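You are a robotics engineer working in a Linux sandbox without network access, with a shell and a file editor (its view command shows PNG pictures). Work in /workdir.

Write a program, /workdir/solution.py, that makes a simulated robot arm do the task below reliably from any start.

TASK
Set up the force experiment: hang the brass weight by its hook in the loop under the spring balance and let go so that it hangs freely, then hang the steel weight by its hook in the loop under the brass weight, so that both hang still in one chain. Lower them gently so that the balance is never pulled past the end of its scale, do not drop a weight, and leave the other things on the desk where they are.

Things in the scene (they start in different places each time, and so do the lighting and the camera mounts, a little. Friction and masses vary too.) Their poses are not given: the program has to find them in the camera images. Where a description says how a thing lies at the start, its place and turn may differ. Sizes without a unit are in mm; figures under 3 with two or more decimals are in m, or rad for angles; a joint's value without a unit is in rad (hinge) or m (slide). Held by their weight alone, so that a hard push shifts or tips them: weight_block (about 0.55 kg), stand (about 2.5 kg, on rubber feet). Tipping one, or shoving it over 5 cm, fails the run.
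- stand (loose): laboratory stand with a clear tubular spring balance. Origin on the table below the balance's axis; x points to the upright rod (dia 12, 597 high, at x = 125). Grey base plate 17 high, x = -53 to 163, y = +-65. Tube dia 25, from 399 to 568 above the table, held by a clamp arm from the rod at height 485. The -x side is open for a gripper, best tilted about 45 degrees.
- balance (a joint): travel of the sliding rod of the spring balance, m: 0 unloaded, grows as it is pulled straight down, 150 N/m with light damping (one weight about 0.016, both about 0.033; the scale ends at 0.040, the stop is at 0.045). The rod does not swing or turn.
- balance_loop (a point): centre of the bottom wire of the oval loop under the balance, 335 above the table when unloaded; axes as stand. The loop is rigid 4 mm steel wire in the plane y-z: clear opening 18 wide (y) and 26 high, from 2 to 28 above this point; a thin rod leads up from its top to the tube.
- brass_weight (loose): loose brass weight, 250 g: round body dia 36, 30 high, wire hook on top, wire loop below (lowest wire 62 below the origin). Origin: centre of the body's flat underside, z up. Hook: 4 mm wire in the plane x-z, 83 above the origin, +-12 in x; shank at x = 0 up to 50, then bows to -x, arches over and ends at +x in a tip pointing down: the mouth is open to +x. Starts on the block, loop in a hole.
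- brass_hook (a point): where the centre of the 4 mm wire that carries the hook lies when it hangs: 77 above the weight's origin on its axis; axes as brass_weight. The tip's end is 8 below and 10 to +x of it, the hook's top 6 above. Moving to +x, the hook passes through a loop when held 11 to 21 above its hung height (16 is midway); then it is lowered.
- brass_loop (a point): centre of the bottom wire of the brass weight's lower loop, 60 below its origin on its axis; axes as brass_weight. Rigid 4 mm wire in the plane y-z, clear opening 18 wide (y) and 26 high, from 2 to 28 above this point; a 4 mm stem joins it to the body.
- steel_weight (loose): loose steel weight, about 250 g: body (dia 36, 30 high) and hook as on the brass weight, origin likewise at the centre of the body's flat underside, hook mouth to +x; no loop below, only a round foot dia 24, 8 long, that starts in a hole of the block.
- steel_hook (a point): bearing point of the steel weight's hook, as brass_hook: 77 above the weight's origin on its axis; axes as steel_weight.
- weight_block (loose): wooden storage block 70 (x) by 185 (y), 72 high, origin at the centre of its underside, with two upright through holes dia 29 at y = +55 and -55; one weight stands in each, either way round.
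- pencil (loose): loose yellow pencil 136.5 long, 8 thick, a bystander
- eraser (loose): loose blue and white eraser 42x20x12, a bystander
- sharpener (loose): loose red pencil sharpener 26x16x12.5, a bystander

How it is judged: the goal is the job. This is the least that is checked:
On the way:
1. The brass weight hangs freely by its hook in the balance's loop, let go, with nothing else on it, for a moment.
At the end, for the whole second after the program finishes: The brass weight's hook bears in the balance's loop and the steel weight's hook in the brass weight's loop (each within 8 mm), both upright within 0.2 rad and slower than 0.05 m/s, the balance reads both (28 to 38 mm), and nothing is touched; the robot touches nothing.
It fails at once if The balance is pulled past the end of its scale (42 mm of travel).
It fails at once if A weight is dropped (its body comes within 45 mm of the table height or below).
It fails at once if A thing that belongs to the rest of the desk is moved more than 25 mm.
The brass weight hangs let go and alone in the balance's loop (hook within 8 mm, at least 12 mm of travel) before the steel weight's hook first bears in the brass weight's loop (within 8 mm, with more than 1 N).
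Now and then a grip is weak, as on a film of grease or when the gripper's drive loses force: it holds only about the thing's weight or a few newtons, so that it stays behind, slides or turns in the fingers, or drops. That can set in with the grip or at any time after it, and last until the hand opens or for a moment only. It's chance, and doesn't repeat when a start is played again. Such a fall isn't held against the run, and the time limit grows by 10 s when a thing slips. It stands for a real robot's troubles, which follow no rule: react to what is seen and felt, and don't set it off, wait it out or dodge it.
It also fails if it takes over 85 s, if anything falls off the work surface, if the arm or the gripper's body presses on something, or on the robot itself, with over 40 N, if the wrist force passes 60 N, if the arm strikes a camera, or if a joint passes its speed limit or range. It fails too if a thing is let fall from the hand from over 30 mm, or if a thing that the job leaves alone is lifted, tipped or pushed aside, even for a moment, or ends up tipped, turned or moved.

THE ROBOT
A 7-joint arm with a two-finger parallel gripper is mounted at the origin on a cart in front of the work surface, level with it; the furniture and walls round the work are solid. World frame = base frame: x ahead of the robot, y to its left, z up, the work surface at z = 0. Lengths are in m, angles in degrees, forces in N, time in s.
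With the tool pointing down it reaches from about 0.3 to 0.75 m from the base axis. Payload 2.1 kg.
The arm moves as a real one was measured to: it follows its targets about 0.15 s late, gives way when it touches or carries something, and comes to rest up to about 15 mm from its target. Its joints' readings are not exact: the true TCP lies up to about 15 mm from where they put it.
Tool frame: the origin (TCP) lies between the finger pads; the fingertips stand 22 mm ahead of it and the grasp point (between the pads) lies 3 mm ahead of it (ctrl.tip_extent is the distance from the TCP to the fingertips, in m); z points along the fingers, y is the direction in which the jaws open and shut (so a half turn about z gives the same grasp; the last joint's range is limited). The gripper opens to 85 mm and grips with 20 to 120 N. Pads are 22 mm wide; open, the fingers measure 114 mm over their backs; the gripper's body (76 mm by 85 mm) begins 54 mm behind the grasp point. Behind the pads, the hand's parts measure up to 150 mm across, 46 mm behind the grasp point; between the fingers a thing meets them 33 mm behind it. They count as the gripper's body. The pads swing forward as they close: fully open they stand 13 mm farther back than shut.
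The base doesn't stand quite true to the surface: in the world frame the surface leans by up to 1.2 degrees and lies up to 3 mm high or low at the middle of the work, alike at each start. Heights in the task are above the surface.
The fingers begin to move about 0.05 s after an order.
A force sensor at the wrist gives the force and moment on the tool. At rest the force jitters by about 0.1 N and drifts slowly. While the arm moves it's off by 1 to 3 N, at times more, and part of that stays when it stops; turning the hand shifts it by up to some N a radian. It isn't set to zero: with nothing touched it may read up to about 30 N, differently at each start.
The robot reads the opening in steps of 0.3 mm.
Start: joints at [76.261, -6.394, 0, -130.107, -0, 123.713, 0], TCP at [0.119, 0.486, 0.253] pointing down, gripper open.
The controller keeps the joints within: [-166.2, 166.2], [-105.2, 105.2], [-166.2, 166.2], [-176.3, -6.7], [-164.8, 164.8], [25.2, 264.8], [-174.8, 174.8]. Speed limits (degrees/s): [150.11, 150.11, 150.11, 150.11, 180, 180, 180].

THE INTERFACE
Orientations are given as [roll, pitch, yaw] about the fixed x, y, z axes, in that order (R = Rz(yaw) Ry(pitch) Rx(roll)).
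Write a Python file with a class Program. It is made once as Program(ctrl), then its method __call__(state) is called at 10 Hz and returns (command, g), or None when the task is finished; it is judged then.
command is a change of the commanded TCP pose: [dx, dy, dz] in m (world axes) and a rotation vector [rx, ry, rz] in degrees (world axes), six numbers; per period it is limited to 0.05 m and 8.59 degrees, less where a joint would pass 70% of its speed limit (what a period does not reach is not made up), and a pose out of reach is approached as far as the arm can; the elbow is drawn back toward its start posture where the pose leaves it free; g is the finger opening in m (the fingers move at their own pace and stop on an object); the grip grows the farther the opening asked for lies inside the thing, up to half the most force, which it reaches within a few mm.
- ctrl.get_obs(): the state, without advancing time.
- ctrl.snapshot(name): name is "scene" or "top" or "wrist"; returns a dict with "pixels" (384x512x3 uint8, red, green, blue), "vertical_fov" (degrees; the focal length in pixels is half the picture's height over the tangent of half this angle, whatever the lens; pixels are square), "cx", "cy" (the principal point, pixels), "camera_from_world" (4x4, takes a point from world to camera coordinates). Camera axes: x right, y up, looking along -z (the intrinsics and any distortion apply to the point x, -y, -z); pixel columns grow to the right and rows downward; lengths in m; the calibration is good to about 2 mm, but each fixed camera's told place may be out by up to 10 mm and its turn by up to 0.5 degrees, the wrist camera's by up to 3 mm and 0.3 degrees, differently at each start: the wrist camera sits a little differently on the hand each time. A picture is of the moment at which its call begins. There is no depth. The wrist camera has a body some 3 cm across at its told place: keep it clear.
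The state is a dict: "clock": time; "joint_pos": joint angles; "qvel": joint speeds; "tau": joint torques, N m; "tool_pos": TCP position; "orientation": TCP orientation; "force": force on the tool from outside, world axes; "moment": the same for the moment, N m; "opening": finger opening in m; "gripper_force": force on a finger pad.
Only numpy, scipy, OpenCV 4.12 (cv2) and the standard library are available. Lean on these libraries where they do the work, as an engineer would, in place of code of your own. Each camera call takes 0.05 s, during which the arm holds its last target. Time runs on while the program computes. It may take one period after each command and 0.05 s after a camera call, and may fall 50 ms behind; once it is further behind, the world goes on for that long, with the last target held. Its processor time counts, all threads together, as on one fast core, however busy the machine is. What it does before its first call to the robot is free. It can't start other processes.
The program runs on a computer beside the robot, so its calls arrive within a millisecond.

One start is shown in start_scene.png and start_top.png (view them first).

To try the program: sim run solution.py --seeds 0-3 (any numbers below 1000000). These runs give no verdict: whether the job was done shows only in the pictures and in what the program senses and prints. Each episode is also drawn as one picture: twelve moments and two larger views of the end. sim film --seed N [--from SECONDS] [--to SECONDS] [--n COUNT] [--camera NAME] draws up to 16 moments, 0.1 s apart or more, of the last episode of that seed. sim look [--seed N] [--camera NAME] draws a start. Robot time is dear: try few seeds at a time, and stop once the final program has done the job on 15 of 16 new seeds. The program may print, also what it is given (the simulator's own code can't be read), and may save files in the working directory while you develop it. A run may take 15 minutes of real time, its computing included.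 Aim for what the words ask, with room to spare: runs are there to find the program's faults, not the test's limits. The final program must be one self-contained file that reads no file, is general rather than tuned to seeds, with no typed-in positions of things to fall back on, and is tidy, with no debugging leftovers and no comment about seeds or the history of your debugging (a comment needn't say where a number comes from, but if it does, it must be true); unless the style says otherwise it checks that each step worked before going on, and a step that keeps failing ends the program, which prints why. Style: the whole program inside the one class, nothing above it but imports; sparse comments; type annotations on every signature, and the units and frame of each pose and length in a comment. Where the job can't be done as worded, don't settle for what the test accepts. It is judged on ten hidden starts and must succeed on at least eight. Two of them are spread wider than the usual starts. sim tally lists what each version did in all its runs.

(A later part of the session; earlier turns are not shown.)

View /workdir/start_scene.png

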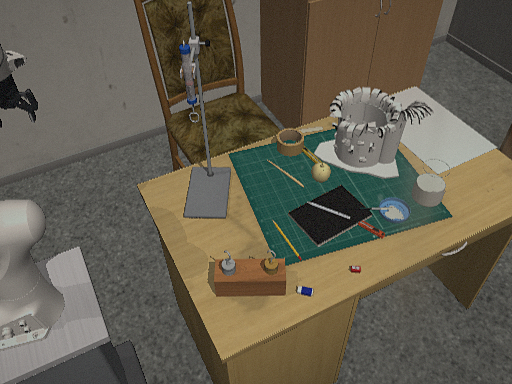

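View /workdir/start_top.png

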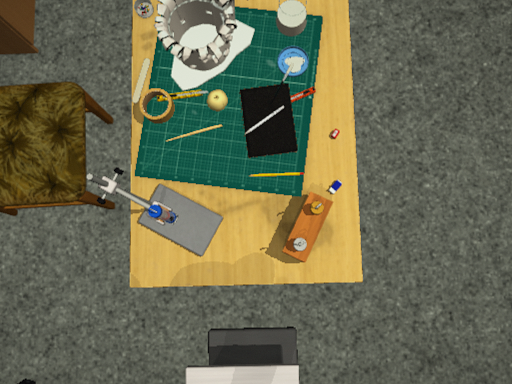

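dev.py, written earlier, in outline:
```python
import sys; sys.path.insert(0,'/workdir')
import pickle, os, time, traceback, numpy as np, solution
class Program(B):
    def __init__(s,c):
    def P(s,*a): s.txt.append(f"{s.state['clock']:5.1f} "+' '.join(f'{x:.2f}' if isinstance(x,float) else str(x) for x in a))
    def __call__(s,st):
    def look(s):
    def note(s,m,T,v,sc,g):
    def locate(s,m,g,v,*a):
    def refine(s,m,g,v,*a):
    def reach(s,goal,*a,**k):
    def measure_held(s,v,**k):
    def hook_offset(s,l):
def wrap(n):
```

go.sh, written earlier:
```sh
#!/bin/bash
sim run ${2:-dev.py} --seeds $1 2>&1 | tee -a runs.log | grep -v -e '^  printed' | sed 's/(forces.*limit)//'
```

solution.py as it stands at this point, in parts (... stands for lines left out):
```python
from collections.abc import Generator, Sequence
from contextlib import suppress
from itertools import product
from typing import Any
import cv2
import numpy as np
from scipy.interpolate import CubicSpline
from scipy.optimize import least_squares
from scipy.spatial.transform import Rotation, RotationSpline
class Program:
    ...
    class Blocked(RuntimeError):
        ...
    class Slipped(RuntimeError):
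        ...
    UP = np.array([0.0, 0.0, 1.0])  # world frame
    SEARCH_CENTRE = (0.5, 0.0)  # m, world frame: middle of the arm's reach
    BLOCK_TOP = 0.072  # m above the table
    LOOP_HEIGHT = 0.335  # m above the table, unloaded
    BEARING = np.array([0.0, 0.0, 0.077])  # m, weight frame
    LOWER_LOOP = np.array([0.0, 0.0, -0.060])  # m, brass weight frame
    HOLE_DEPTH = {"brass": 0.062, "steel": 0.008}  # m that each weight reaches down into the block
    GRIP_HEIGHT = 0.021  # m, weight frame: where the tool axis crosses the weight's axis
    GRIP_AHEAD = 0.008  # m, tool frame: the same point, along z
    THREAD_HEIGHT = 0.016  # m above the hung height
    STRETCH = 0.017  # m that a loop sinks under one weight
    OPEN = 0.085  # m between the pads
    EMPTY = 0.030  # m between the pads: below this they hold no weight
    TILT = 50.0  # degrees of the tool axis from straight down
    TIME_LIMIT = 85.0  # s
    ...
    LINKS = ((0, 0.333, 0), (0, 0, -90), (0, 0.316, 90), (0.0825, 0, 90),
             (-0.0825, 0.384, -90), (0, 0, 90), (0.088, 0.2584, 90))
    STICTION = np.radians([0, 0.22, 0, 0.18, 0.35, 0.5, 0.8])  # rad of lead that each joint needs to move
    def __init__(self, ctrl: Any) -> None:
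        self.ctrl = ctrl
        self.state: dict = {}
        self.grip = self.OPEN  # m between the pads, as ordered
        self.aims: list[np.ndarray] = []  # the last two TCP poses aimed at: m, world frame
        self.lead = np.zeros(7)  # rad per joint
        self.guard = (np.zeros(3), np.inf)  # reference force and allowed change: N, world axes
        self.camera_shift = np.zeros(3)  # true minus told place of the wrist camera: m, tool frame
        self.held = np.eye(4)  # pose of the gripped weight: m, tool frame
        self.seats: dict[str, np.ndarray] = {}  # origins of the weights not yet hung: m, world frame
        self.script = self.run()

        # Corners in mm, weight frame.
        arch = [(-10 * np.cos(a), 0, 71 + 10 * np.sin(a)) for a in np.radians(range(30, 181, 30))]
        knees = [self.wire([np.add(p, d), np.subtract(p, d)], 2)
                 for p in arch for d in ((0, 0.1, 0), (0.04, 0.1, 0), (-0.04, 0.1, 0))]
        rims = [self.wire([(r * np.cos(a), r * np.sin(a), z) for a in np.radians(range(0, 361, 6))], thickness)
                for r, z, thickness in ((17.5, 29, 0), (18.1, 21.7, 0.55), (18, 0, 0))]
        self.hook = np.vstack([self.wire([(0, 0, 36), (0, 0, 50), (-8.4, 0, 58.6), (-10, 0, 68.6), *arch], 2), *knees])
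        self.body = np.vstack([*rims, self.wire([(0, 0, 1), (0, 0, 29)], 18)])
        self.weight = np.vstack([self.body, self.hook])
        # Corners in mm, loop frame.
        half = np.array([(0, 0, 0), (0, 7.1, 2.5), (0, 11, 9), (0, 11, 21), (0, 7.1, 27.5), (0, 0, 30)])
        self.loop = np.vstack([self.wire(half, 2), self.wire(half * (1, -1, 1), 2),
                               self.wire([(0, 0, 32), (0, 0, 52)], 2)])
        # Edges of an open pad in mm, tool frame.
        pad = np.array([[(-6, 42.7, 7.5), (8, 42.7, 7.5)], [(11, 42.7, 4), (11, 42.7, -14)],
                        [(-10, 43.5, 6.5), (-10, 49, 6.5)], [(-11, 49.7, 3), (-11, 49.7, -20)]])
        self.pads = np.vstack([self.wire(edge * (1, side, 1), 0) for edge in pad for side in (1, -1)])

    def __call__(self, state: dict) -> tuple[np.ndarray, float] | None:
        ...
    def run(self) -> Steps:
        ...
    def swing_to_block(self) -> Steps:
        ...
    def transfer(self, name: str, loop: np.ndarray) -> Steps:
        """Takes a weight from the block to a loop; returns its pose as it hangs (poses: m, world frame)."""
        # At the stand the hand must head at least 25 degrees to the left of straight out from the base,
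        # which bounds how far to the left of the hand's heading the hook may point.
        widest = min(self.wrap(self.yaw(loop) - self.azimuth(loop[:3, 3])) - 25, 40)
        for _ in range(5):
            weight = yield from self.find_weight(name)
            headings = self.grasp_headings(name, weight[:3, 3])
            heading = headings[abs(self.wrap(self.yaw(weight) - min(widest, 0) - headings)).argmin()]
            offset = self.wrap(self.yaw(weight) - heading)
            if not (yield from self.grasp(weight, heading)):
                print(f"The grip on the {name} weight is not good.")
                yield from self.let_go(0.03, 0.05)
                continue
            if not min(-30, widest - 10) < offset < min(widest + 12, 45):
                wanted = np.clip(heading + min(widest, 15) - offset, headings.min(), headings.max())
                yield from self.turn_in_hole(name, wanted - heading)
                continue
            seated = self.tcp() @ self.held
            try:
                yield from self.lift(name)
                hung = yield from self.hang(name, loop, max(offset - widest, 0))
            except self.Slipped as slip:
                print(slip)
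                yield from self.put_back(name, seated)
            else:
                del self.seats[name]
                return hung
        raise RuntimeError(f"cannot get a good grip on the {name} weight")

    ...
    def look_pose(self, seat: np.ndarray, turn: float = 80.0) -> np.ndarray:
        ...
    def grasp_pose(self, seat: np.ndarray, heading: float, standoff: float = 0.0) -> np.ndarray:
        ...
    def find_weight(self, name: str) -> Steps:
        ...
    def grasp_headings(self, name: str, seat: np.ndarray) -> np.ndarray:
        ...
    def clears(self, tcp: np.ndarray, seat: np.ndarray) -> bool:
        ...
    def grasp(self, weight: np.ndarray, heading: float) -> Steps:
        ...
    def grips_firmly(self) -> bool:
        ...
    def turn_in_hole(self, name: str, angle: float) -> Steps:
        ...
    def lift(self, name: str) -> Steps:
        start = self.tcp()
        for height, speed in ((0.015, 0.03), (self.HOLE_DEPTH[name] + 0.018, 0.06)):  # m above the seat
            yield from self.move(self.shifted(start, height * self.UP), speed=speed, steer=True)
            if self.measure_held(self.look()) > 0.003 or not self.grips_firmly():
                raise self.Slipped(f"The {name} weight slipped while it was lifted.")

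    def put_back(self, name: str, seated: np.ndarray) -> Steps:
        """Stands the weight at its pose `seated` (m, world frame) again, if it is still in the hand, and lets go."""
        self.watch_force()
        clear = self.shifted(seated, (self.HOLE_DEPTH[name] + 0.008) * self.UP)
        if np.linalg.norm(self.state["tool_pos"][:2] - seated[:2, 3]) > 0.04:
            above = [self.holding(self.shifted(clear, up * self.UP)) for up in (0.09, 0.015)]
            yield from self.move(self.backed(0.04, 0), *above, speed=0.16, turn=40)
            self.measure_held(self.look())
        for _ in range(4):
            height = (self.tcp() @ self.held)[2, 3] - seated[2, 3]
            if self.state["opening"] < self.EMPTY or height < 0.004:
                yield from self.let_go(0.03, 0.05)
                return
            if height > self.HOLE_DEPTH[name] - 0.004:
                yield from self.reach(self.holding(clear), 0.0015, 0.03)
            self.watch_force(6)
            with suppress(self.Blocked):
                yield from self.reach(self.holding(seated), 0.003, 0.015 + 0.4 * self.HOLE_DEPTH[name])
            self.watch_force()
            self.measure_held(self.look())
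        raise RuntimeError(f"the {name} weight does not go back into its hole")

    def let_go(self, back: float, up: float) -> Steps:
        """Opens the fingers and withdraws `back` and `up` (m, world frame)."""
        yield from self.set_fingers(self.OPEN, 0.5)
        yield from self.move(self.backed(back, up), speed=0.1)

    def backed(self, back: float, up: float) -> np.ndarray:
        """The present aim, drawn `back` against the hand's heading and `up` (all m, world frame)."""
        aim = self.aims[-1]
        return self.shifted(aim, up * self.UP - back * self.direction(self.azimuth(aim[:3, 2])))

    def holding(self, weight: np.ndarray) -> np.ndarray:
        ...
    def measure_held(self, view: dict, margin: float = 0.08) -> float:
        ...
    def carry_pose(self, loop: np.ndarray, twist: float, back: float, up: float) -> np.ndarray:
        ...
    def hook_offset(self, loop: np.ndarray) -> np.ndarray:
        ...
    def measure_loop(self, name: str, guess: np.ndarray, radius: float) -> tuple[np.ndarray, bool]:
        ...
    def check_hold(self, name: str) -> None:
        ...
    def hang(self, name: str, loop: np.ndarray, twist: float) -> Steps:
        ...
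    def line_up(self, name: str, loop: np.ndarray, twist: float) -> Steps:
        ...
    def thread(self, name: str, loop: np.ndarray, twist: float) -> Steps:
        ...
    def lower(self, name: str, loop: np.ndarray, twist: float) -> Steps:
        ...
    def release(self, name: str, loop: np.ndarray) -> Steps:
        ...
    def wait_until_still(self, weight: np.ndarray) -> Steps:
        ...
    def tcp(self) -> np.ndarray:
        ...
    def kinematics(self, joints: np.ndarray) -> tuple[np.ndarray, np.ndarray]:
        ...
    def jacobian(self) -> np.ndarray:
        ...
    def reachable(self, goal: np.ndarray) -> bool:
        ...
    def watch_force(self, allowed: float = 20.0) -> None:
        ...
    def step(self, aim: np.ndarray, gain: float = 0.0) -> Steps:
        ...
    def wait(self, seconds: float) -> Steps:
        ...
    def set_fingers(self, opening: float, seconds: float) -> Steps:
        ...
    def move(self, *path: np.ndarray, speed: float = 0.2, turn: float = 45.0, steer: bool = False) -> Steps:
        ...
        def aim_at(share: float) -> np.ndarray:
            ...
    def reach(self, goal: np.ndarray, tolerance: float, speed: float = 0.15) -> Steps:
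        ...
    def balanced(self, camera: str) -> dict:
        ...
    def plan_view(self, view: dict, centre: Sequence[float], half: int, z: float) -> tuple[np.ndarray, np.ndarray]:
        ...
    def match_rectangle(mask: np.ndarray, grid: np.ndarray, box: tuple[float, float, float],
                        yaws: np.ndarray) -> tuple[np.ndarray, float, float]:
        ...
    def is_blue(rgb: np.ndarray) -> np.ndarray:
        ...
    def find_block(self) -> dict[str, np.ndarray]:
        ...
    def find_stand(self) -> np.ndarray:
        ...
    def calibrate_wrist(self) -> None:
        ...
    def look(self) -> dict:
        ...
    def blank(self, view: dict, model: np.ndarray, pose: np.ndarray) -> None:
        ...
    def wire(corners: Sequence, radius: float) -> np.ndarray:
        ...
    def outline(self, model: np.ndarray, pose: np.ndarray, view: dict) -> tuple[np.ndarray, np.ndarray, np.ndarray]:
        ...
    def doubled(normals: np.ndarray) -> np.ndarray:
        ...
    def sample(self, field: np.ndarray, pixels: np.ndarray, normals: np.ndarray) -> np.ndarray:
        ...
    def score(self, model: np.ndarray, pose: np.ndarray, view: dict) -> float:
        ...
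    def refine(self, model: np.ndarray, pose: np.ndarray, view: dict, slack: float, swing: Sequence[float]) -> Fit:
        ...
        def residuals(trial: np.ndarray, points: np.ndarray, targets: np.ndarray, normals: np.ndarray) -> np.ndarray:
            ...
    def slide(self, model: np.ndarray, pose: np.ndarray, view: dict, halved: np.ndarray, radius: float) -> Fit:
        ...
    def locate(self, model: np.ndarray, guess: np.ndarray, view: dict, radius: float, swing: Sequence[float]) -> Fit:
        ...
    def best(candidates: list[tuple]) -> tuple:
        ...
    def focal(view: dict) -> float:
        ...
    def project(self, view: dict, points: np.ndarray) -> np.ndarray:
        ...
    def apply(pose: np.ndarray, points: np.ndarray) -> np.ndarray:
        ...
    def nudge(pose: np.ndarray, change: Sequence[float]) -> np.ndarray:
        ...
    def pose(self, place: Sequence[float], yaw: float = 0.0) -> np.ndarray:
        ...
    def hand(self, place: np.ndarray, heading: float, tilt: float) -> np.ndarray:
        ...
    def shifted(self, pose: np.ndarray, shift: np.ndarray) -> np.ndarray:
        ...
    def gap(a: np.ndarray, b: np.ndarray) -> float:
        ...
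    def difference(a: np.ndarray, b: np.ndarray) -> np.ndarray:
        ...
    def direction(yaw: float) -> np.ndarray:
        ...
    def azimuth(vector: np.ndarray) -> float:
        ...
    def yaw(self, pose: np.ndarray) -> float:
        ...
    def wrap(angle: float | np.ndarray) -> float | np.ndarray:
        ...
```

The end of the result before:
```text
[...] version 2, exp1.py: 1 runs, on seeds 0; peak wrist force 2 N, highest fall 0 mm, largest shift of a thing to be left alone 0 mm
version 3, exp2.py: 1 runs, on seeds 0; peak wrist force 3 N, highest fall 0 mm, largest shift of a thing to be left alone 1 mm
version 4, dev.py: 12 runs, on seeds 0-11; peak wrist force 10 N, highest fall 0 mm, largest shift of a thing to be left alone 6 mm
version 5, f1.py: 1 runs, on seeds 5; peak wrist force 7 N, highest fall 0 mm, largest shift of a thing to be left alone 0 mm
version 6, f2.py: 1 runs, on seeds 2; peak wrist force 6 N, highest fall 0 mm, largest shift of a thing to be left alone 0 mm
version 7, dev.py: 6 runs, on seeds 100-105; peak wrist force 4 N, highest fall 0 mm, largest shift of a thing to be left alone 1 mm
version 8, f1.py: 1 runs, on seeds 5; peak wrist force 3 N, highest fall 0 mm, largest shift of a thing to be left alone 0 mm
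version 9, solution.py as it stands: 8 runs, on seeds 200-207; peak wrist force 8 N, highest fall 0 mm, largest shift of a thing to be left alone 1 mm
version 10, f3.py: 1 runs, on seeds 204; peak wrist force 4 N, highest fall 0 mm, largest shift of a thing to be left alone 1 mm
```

```bash
cd /workdir && ls -t pics | head -20; grep -n -A6 'seed 204' runs.log | head -40; grep -n '6 mm' runs.log | head
```

View /workdir/pics/film_43_204.png

```text
film_44_204.png
part_1_204.png
part_0_204.png
film_43_207.png
film_43_206.png
film_43_205.png
film_43_204.png
film_43_203.png
film_43_202.png
film_43_201.png
film_43_200.png
film_35_105.png
film_35_104.png
film_35_103.png
film_35_102.png
film_35_101.png
film_35_100.png
film_29_5.png
film_27_2.png
film_28_5.png
138:seed 204: ran (43.82 s, 1.62 s of it while the program computed)
139-  peaks (forces smoothed over 0.04 s; joint_speed as a share of its limit): {'wrist_N': 7.52, 'joint_speed': 0.53}
140-  printed:
141-    The steel weight slipped while it was lifted.
142-    Stopped: the steel weight does not go back into its hole
143-seed 205: ran (46.5 s, 2.5 s of it while the program computed)
144-  peaks (forces smoothed over 0.04 s; joint_speed as a share of its limit): {'wrist_N': 3.56, 'joint_speed': 0.52}
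--
159:seed 204 drawn, picture: /workdir/pics/film_43_204.png
160-seed 205 drawn, picture: /workdir/pics/film_43_205.png
161-seed 206 drawn, picture: /workdir/pics/film_43_206.png
162-seed 207 drawn, picture: /workdir/pics/film_43_207.png
163-8 run
164:seed 204: ran (30.29 s, 0.99 s of it while the program computed)
165-  peaks (forces smoothed over 0.04 s; joint_speed as a share of its limit): {'wrist_N': 3.68, 'joint_speed': 0.49}
166-  printed:
167-    log 5726371
168:seed 204 drawn, picture: /workdir/pics/film_44_204.png
169-1 run
```

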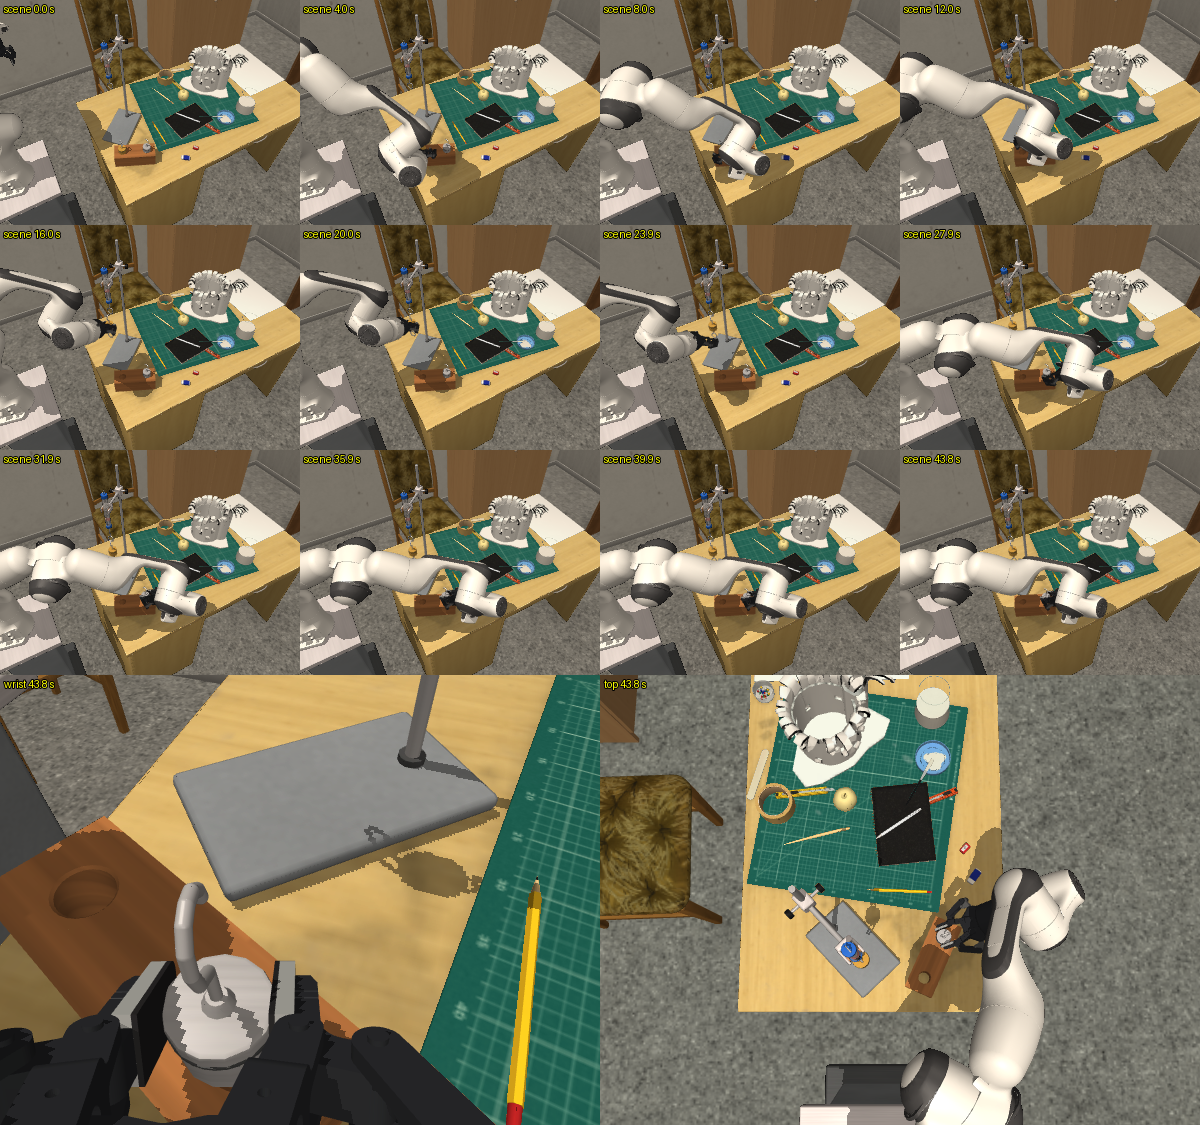

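```bash
cd /workdir && cp solution.py v9.py.bak && python3 - <<'E'
exec(open('ed.py').read())
R('''        self.script = self.run()
''','''        self.vacated = np.zeros(3)  # where the weight hung last had stood: m, world frame
        self.script = self.run()
''')
R('''                del self.seats[name]
''','''                del self.seats[name]
                self.vacated = seated[:3, 3]
''')
between('    def put_back(','    def let_go(','''    def put_back(self, name: str, seated: np.ndarray) -> Steps:
        """Stands the weight at its pose `seated` (m, world frame) again, if it is still in the hand, and lets go."""
        self.watch_force()
        depth = self.HOLE_DEPTH[name]
        if np.linalg.norm(self.state["tool_pos"][:2] - seated[:2, 3]) > 0.04:
            above = [self.holding(self.shifted(seated, (depth + up) * self.UP)) for up in (0.098, 0.023)]
            yield from self.move(self.backed(0.04, 0), *above, speed=0.16, turn=40)
            self.measure_held(self.look())
        for attempt in range(5):
            height = (self.tcp() @ self.held)[2, 3] - seated[2, 3]
            if self.state["opening"] < self.EMPTY or height < 0.004:
                self.seats[name] = seated[:3, 3]
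                yield from self.let_go(0.03, 0.05)
                return
            if name == "steel" and attempt == 1:  # its foot has missed the hole, but stands as well between the holes
                yield from self.move(self.backed(0, 0.02), speed=0.06)
                seated = self.shifted(seated, 0.4 * (self.vacated - seated[:3, 3]) + depth * self.UP)
            if height > depth - 0.004:
                yield from self.reach(self.holding(self.shifted(seated, (depth + 0.008) * self.UP)), 0.0015, 0.04)
            self.watch_force(6)
            with suppress(self.Blocked):
                yield from self.reach(self.holding(seated), 0.003, 0.015 + 0.4 * depth)
            self.watch_force()
            self.measure_held(self.look())
        raise RuntimeError(f"the {name} weight cannot be stood on the block again")

''')
save()
E
cat > f4.py <<'E'
import sys; sys.path.insert(0,'/workdir')
import dev, numpy as np
class Program(dev.Program):
    "dev only: a put-back of the steel weight that misses the hole"
    m=0
    def lift(s,name):
        yield from super().lift(name)
        if name=='steel' and not s.m:
            s.m=1; raise s.Slipped('injected')
    def put_back(s,name,seated):
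        if s.m==1:
            s.m=2; seated=s.shifted(seated,np.array([.004,.003,0]))
        yield from super().put_back(name,seated)
E
./go.sh 204 f4.py; ./go.sh 7 f4.py
```

```text
seed 204: ran (62.78 s, 2.58 s of it while the program computed)
  peaks : {'wrist_N': 9.0, 'joint_speed': 0.53}
    log 5894509
    injected
    Both weights hang in one chain.
seed 204 drawn, picture: /workdir/pics/film_45_204.png
1 run
seed 7: ran (65.53 s, 2.53 s of it while the program computed)
  peaks : {'wrist_N': 3.35, 'joint_speed': 0.5}
    log 5983825
    injected
    Both weights hang in one chain.
seed 7 drawn, picture: /workdir/pics/film_46_7.png
1 run
```

```bash
cd /workdir && for r in 5894509 5983825; do awk '/> put_back/{p=1} p{print} /> hang steel/{p=0}' d/r$r.txt | cut -c1-170; echo; done; sim film --seed 204 --from 32 --to 47 --n 12 --camera wrist
```

```text
 31.4 > put_back steel
 32.6   reach 1.25 [-0.9 -0.2  0.2] [-0.2  0.1  0. ] F [ 1.4  0.7 -4.7] q [-42  49  13 -76  22  86  37] g 34.20 60.90
 33.6   v18 weight 0.65 [ 553.5 -196.3   74.7] d [ 0. -0.  0.] tilt [-0.5  1.4] yaw 108.93
 37.2   reach 2.90 [ 0.7 -1.1 -1.4] [-0.3 -0.5 -0.4] F [ 1.2  0.6 -4.9] q [-45  40  15 -91  22  91  34] g 34.20 60.90
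 38.5   reach 1.30 [-1.7  2.3 -0.2] [0.8 0.6 0.1] F [ 1.1  0.8 -4.9] q [-45  43  15 -90  22  91  34] g 34.20 60.90
 38.5   v19 weight 0.63 [ 509.8 -175.8   75.5] d [0. 0. 0.] tilt [0.1 0.6] yaw 109.01
 39.9 < put_back None
 39.9 > find_weight steel
 41.2   reach 1.40 [ 4.5 -0.5  2.4] [ 0.6 -0.   3.1] F [ 0.8  1.  -2.5] q [ -55   21   12 -118   48  112   44] g 85.10 0.00
 41.2   v20 body 0.71 [ 510.3 -174.6   74. ] d [-1.6  4.  -1.6] tilt [-0.2  0.1] yaw 0.00
 41.2   v20 weight 0.71 [ 510.4 -174.9   73.9] d [ 0.2 -0.3 -0.1] tilt [-0.5  0.8] yaw 111.35
 41.2 < find_weight
 41.2 > grasp 110.09
 43.2   reach 1.92 [1.9 2.7 1. ] [-0.5 -0.3 -0.3] F [ 1.3  0.6 -2.4] q [-46  43  16 -83  19  85  35] g 85.10 0.00
 43.2   v21 weight 0.71 [ 511.7 -179.5   74.5] d [ 1.2 -4.6  0.6] tilt [-0.3  1.4] yaw 109.64
 44.8   reach 1.62 [ 0.6 -0.9  0.5] [-0.3 -0.1  0.1] F [ 1.1  0.5 -3.1] q [-45  44  16 -87  19  89  33] g 85.10 0.00
 44.8   v22 weight 0.72 [ 512.2 -178.6   75.4] d [0.5 0.9 0.9] tilt [-0.4  1.3] yaw 110.14
 45.9   v23 weight 0.63 [ 511.  -178.8   75.3] d [-0.7 -1.  -0.3] tilt [-0.5  1.5] yaw 110.45
 45.9 < grasp True
 45.9 > lift steel
 46.8   v24 weight 0.63 [ 512.7 -180.2   85.7] d [0. 0. 0.] tilt [-1.1  2.1] yaw 110.42
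 47.2   v25 weight 0.66 [ 510.4 -178.3   96.3] d [ 0.  0. -0.] tilt [-0.9  1.7] yaw 110.52
 47.2 < lift None
 47.2 > hang steel

 34.9 > put_back steel
 36.3   reach 1.35 [-0.6  0.1  0.3] [-0.2  0.   0.1] F [ 0.1 -5.7 -2.1] q [-52  42  14 -90  28  96  41] g 34.20 61.00
 37.0   v18 weight 0.62 [ 524.1 -241.9   75.2] d [ 0. -0. -0.] tilt [-0.2  1.5] yaw 88.41
 40.5   reach 2.90 [-0.1 -0.4 -1.1] [-0.4 -0.3 -0.5] F [ 0.3 -5.9 -2.7] q [ -54   34   17 -103   30  102   39] g 34.20 61.00
 41.7   reach 1.20 [-0.9  1.4  0.4] [0.6 0.3 0.3] F [ 0.4 -5.8 -2.5] q [ -53   36   17 -101   29  101   39] g 34.20 61.00
 41.7   v19 weight 0.60 [ 497.3 -203.8   76. ] d [-0.  0.  0.] tilt [-0.1  0.8] yaw 88.73
 43.1 < put_back None
 43.1 > find_weight steel
 44.1   reach 1.00 [3.8 0.7 1.6] [ 1.3 -0.6  3.9] F [ 0.  -5.4 -0.2] q [ -60   22   14 -119   47  111   43] g 85.10 0.00
 44.1   v20 body 0.62 [ 495.4 -201.    73.1] d [-3.   4.5 -2.4] tilt [-0.2  0.2] yaw 0.00
 44.1   v20 weight 0.68 [ 495.5 -201.6   73.7] d [ 0.  -0.7  0.6] tilt [-0.4  1.1] yaw 88.64
 44.1 < find_weight
 44.1 > grasp 91.86
 45.7   reach 1.62 [1.6 3.1 0.3] [-0.4 -0.2 -0.2] F [ 0.6 -6.2 -0.2] q [-54  35  17 -98  27  96  39] g 85.10 0.00
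 45.7   v21 weight 0.61 [ 495.9 -204.6   73.4] d [ 0.5 -3.  -0.3] tilt [-0.4  1.4] yaw 88.38
 47.5   reach 1.83 [1.9 0.6 0. ] [-0.1 -0.1  0.1] F [ 0.5 -5.8 -0.2] q [ -53   37   17 -100   27  100   38] g 85.10 0.00
 47.5   v22 weight 0.65 [ 496.7 -204.    74.7] d [0.8 0.6 1.3] tilt [-0.5  1.4] yaw 88.37
 48.6   v23 weight 0.61 [ 496.5 -203.8   74.8] d [ 0.9  0.1 -0.3] tilt [-0.4  1.4] yaw 88.65
 48.6 < grasp True
 48.6 > lift steel
 49.5   v24 weight 0.61 [ 498.4 -205.8   86.2] d [-0.  0.  0.] tilt [-1.1  2.2] yaw 88.53
 49.9   v25 weight 0.62 [ 496.8 -204.    95.9] d [-0.  0.  0.] tilt [-0.8  1.9] yaw 88.49
 49.9 < lift None
 49.9 > hang steel

picture: /workdir/pics/part_2_204.png
```

View /workdir/pics/part_2_204.png

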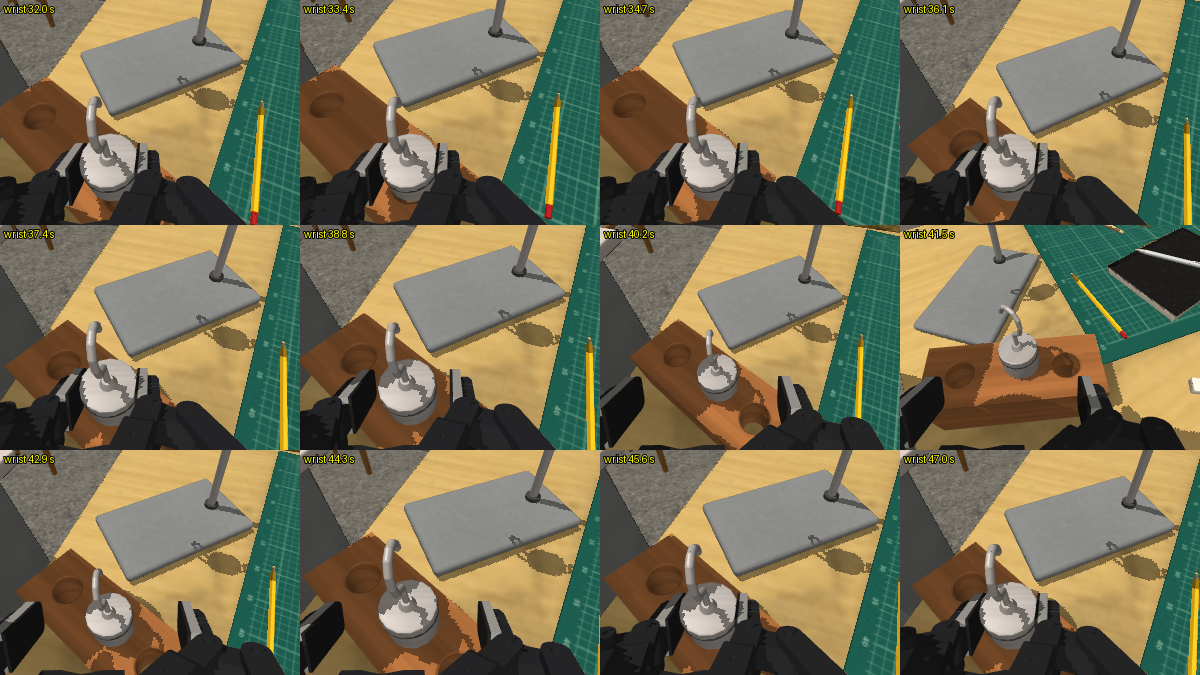

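```bash
cd /workdir && python3 - <<'E'
exec(open('ed.py').read())
R('''yield from self.reach(self.holding(seated), 0.003, 0.015 + 0.4 * depth)''','''yield from self.reach(self.holding(self.shifted(seated, -0.002 * self.UP)), 0.003, 0.015 + 0.4 * depth)''')
save()
E
awk 'length>120' solution.py; ./go.sh 300-303 solution.py; ./go.sh 304-307 solution.py
```

```text
seed 300: ran (58.14 s, 2.79 s of it while the program computed)
  peaks : {'wrist_N': 9.85, 'joint_speed': 0.52}
    The steel weight slipped while it was lifted.
    Both weights hang in one chain.
seed 301: ran (45.88 s, 2.18 s of it while the program computed)
  peaks : {'wrist_N': 3.74, 'joint_speed': 0.61}
    Both weights hang in one chain.
seed 302: ran (48.78 s, 2.27 s of it while the program computed)
  peaks : {'wrist_N': 3.46, 'joint_speed': 0.61}
    Both weights hang in one chain.
seed 303: ran (47.63 s, 2.48 s of it while the program computed)
  peaks : {'wrist_N': 3.46, 'joint_speed': 0.55}
    Both weights hang in one chain.
seed 300 drawn, picture: /workdir/pics/film_50_300.png
seed 301 drawn, picture: /workdir/pics/film_50_301.png
seed 302 drawn, picture: /workdir/pics/film_50_302.png
seed 303 drawn, picture: /workdir/pics/film_50_303.png
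4 run
seed 304: ran (48.66 s, 3.36 s of it while the program computed)
  peaks : {'wrist_N': 3.5, 'joint_speed': 0.56}
    Both weights hang in one chain.
seed 305: ran (44.02 s, 2.12 s of it while the program computed)
  peaks : {'wrist_N': 3.49, 'joint_speed': 0.62}
    Both weights hang in one chain.
seed 306: ran (46.38 s, 2.33 s of it while the program computed)
  peaks : {'wrist_N': 3.41, 'joint_speed': 0.61}
    Both weights hang in one chain.
seed 307: ran (48.6 s, 2.45 s of it while the program computed)
  peaks : {'wrist_N': 3.47, 'joint_speed': 0.54}
    Both weights hang in one chain.
seed 304 drawn, picture: /workdir/pics/film_54_304.png
seed 305 drawn, picture: /workdir/pics/film_54_305.png
seed 306 drawn, picture: /workdir/pics/film_54_306.png
seed 307 drawn, picture: /workdir/pics/film_54_307.png
4 run
```

```bash
cd /workdir && ./go.sh 308-311 solution.py; ./go.sh 312-315 solution.py; sim tally
```

View /workdir/pics/film_50_300.png

```text
seed 308: ran (50.18 s, 2.42 s of it while the program computed)
  peaks : {'wrist_N': 3.38, 'joint_speed': 0.62}
    Both weights hang in one chain.
seed 309: ran (47.48 s, 2.27 s of it while the program computed)
  peaks : {'wrist_N': 3.27, 'joint_speed': 0.63}
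    Both weights hang in one chain.
seed 310: ran (46.43 s, 2.33 s of it while the program computed)
  peaks : {'wrist_N': 3.26, 'joint_speed': 0.61}
    Both weights hang in one chain.
seed 311: ran (49.78 s, 2.48 s of it while the program computed)
  peaks : {'wrist_N': 3.16, 'joint_speed': 0.48}
    Both weights hang in one chain.
seed 308 drawn, picture: /workdir/pics/film_58_308.png
seed 309 drawn, picture: /workdir/pics/film_58_309.png
seed 310 drawn, picture: /workdir/pics/film_58_310.png
seed 311 drawn, picture: /workdir/pics/film_58_311.png
4 run
seed 312: ran (68.48 s, 2.98 s of it while the program computed)
  peaks : {'wrist_N': 3.31, 'joint_speed': 0.55}
    The grip on the steel weight is not good.
    Both weights hang in one chain.
seed 313: ran (45.14 s, 2.14 s of it while the program computed)
  peaks : {'wrist_N': 3.63, 'joint_speed': 0.47}
    Both weights hang in one chain.
seed 314: ran (43.88 s, 2.08 s of it while the program computed)
  peaks : {'wrist_N': 3.59, 'joint_speed': 0.56}
    Both weights hang in one chain.
seed 315: ran (51.96 s, 2.26 s of it while the program computed)
  peaks : {'wrist_N': 3.42, 'joint_speed': 0.6}
    Both weights hang in one chain.
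seed 312 drawn, picture: /workdir/pics/film_62_312.png
seed 313 drawn, picture: /workdir/pics/film_62_313.png
seed 314 drawn, picture: /workdir/pics/film_62_314.png
seed 315 drawn, picture: /workdir/pics/film_62_315.png
4 run
version 1, probe.py: 12 runs, on seeds 0-11; peak wrist force 0 N, highest fall 0 mm, largest shift of a thing to be left alone 0 mm
version 2, exp1.py: 1 runs, on seeds 0; peak wrist force 2 N, highest fall 0 mm, largest shift of a thing to be left alone 0 mm
version 3, exp2.py: 1 runs, on seeds 0; peak wrist force 3 N, highest fall 0 mm, largest shift of a thing to be left alone 1 mm
version 4, dev.py: 12 runs, on seeds 0-11; peak wrist force 10 N, highest fall 0 mm, largest shift of a thing to be left alone 6 mm
version 5, f1.py: 1 runs, on seeds 5; peak wrist force 7 N, highest fall 0 mm, largest shift of a thing to be left alone 0 mm
version 6, f2.py: 1 runs, on seeds 2; peak wrist force 6 N, highest fall 0 mm, largest shift of a thing to be left alone 0 mm
version 7, dev.py: 6 runs, on seeds 100-105; peak wrist force 4 N, highest fall 0 mm, largest shift of a thing to be left alone 1 mm
version 8, f1.py: 1 runs, on seeds 5; peak wrist force 3 N, highest fall 0 mm, largest shift of a thing to be left alone 0 mm
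version 9, solution.py: 8 runs, on seeds 200-207; peak wrist force 8 N, highest fall 0 mm, largest shift of a thing to be left alone 1 mm
version 10, f3.py: 1 runs, on seeds 204; peak wrist force 4 N, highest fall 0 mm, largest shift of a thing to be left alone 1 mm
version 11, f4.py: 2 runs, on seeds 7,204; peak wrist force 9 N, highest fall 0 mm, largest shift of a thing to be left alone 2 mm
version 12, solution.py as it stands: 16 runs, on seeds 300-315; peak wrist force 10 N, highest fall 1 mm, largest shift of a thing to be left alone 2 mm
```

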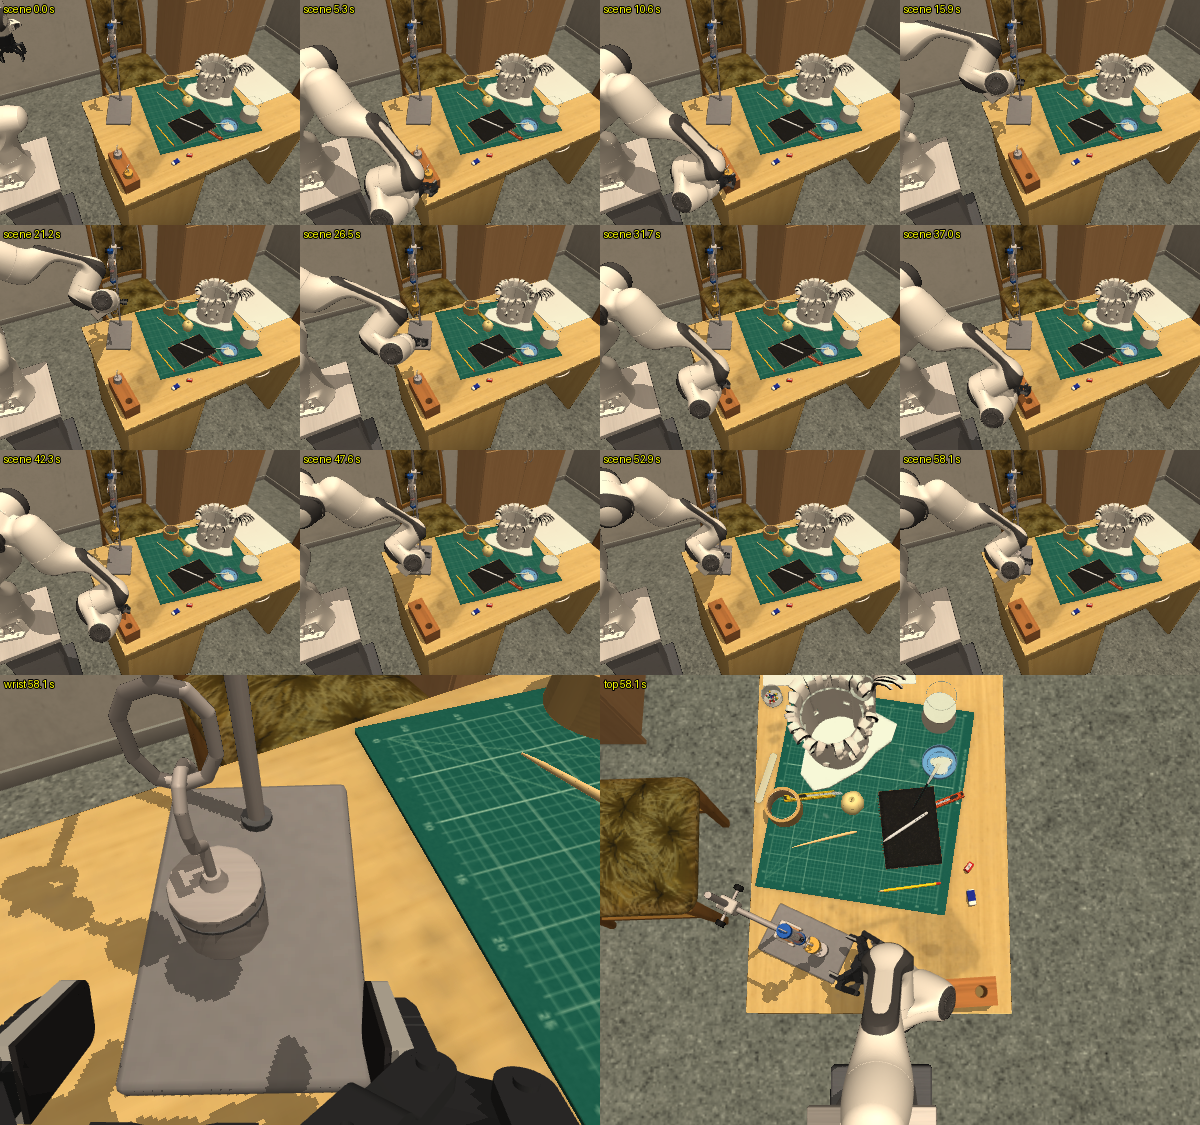

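```bash
cd /workdir && python3 - <<'E'
import cv2,glob,numpy as np
A=[];B=[]
for s in range(300,316):
    im=cv2.imread(glob.glob(f'pics/film_*_{s}.png')[0])
    a=cv2.resize(im[675:,:450],(375,375),interpolation=cv2.INTER_AREA);cv2.putText(a,str(s),(300,25),0,.8,(0,0,255),2);A.append(a)
    b=im[775:1035,720:1050].copy();cv2.putText(b,str(s),(5,25),0,.8,(0,0,255),2);B.append(b)
for n,X in(('t.png',A),('t2.png',B)):cv2.imwrite(n,np.vstack([np.hstack(X[i:i+4]) for i in range(0,16,4)]))
E
sim film --seed 312 --from 22 --to 68 --n 16 --camera wrist; python3 -m pyflakes solution.py 2>&1 | head; grep -n -i -e seed -e debug -e 'open(' solution.py
```

View /workdir/t.png

```text
picture: /workdir/pics/part_3_312.png
```

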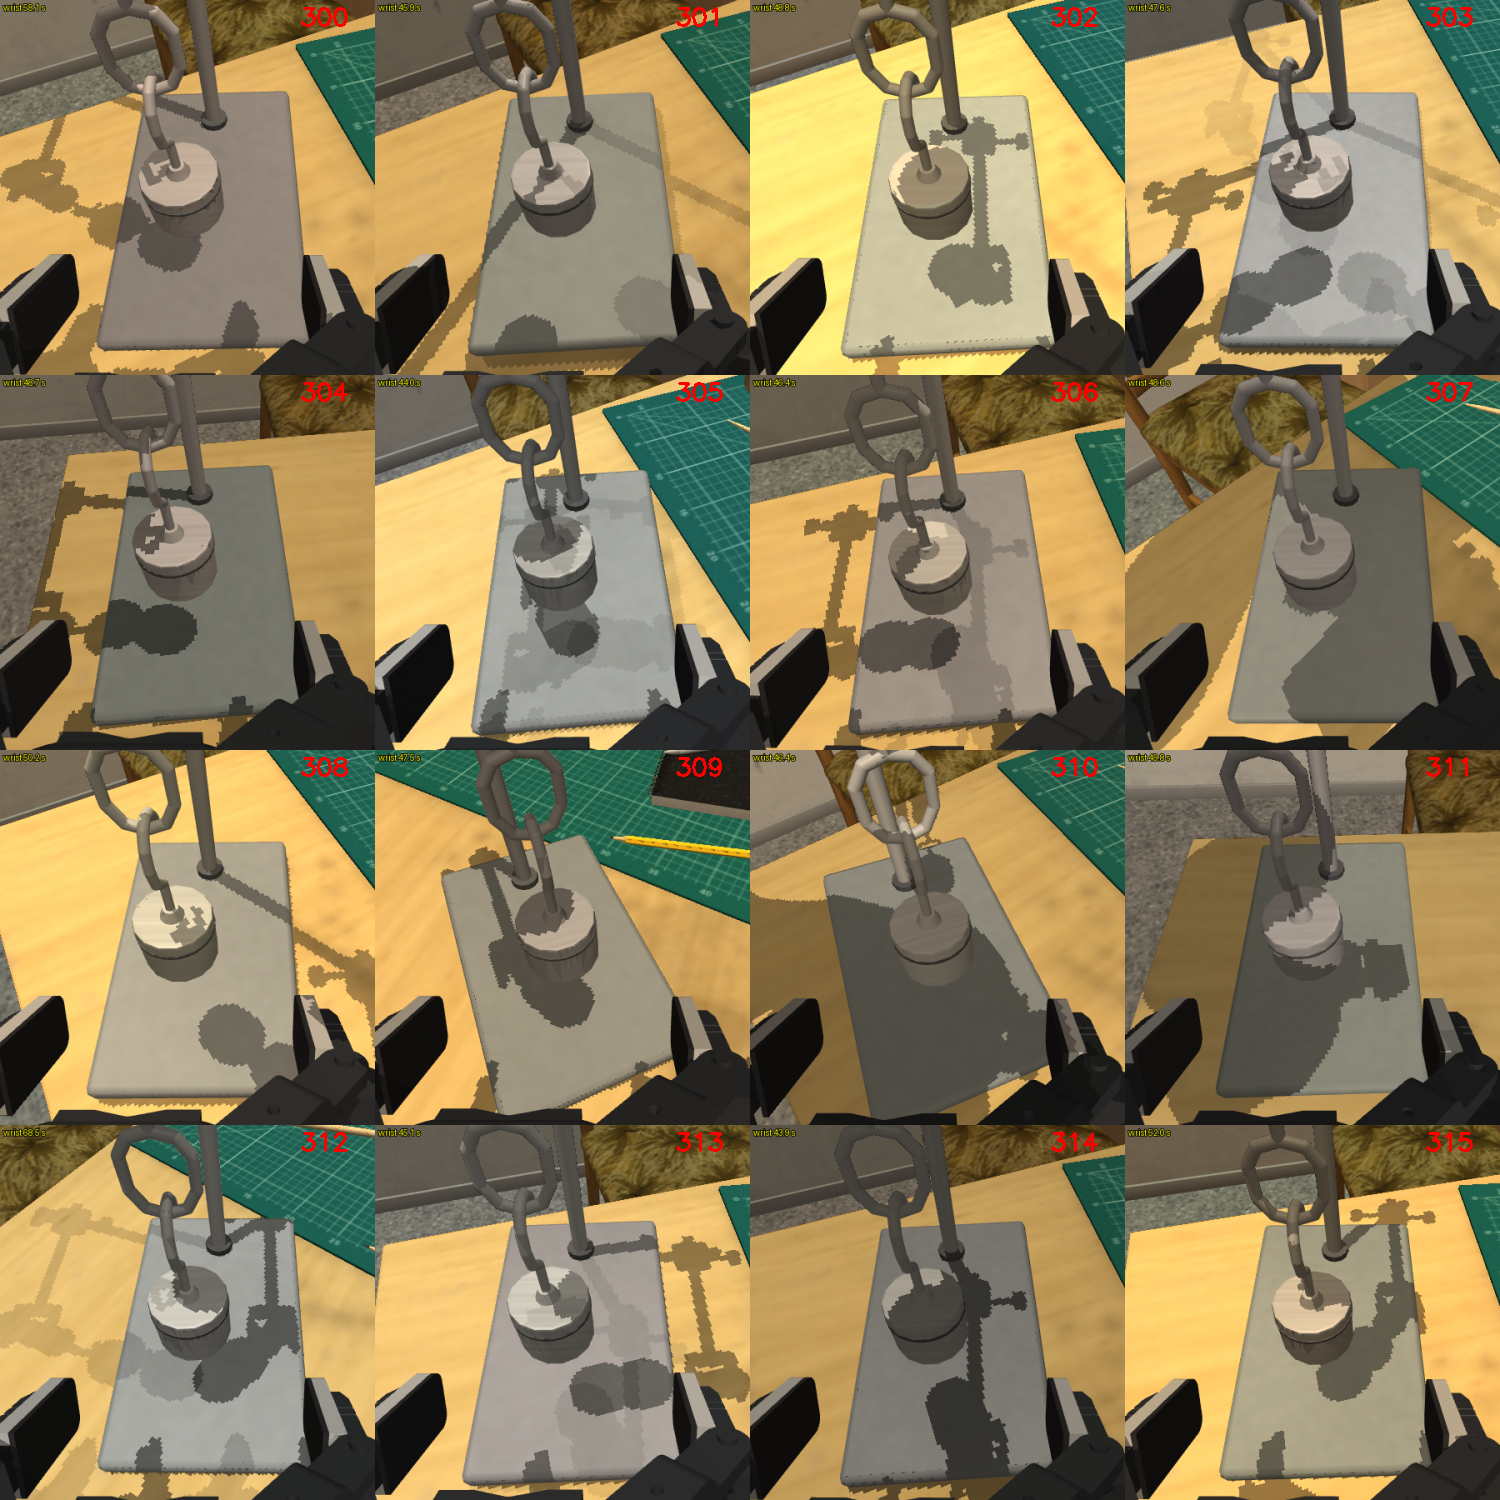

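View /workdir/pics/part_3_312.png

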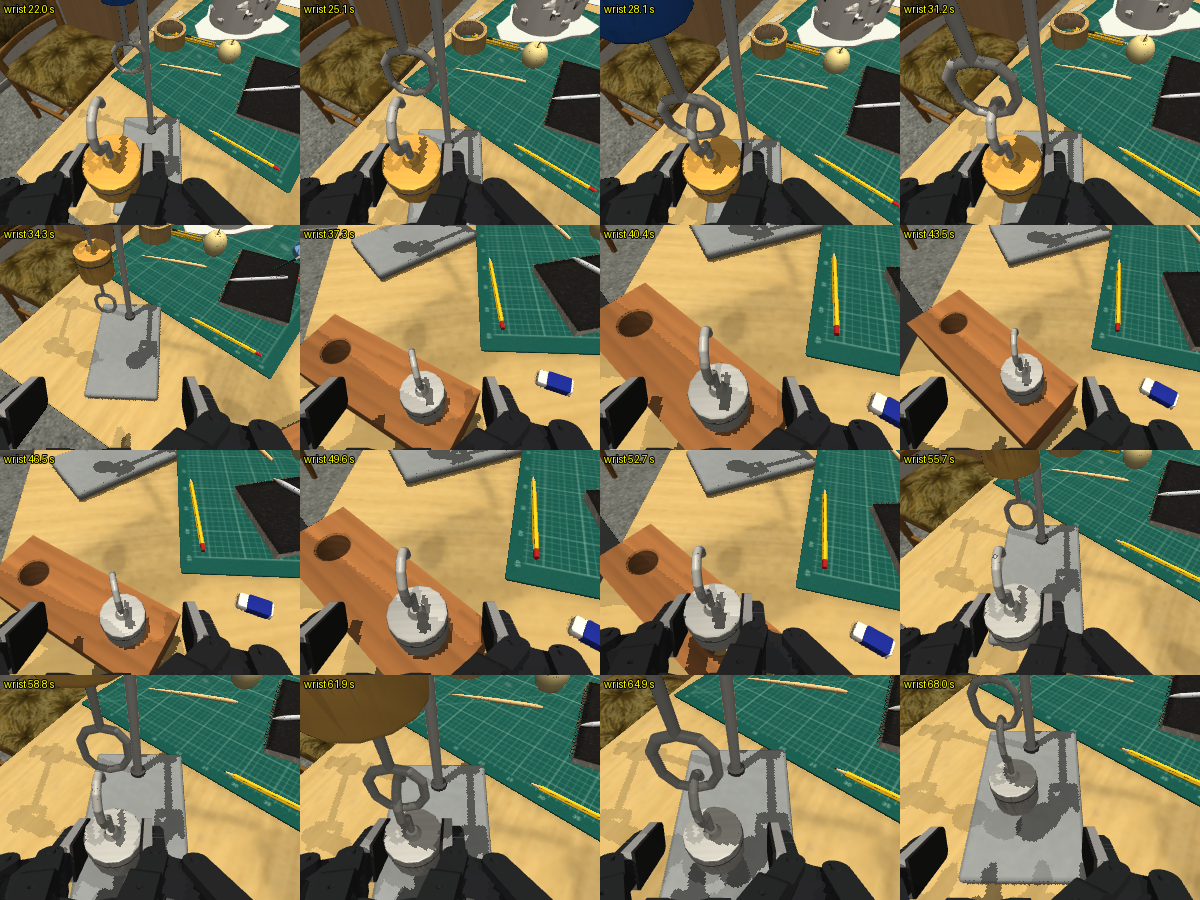

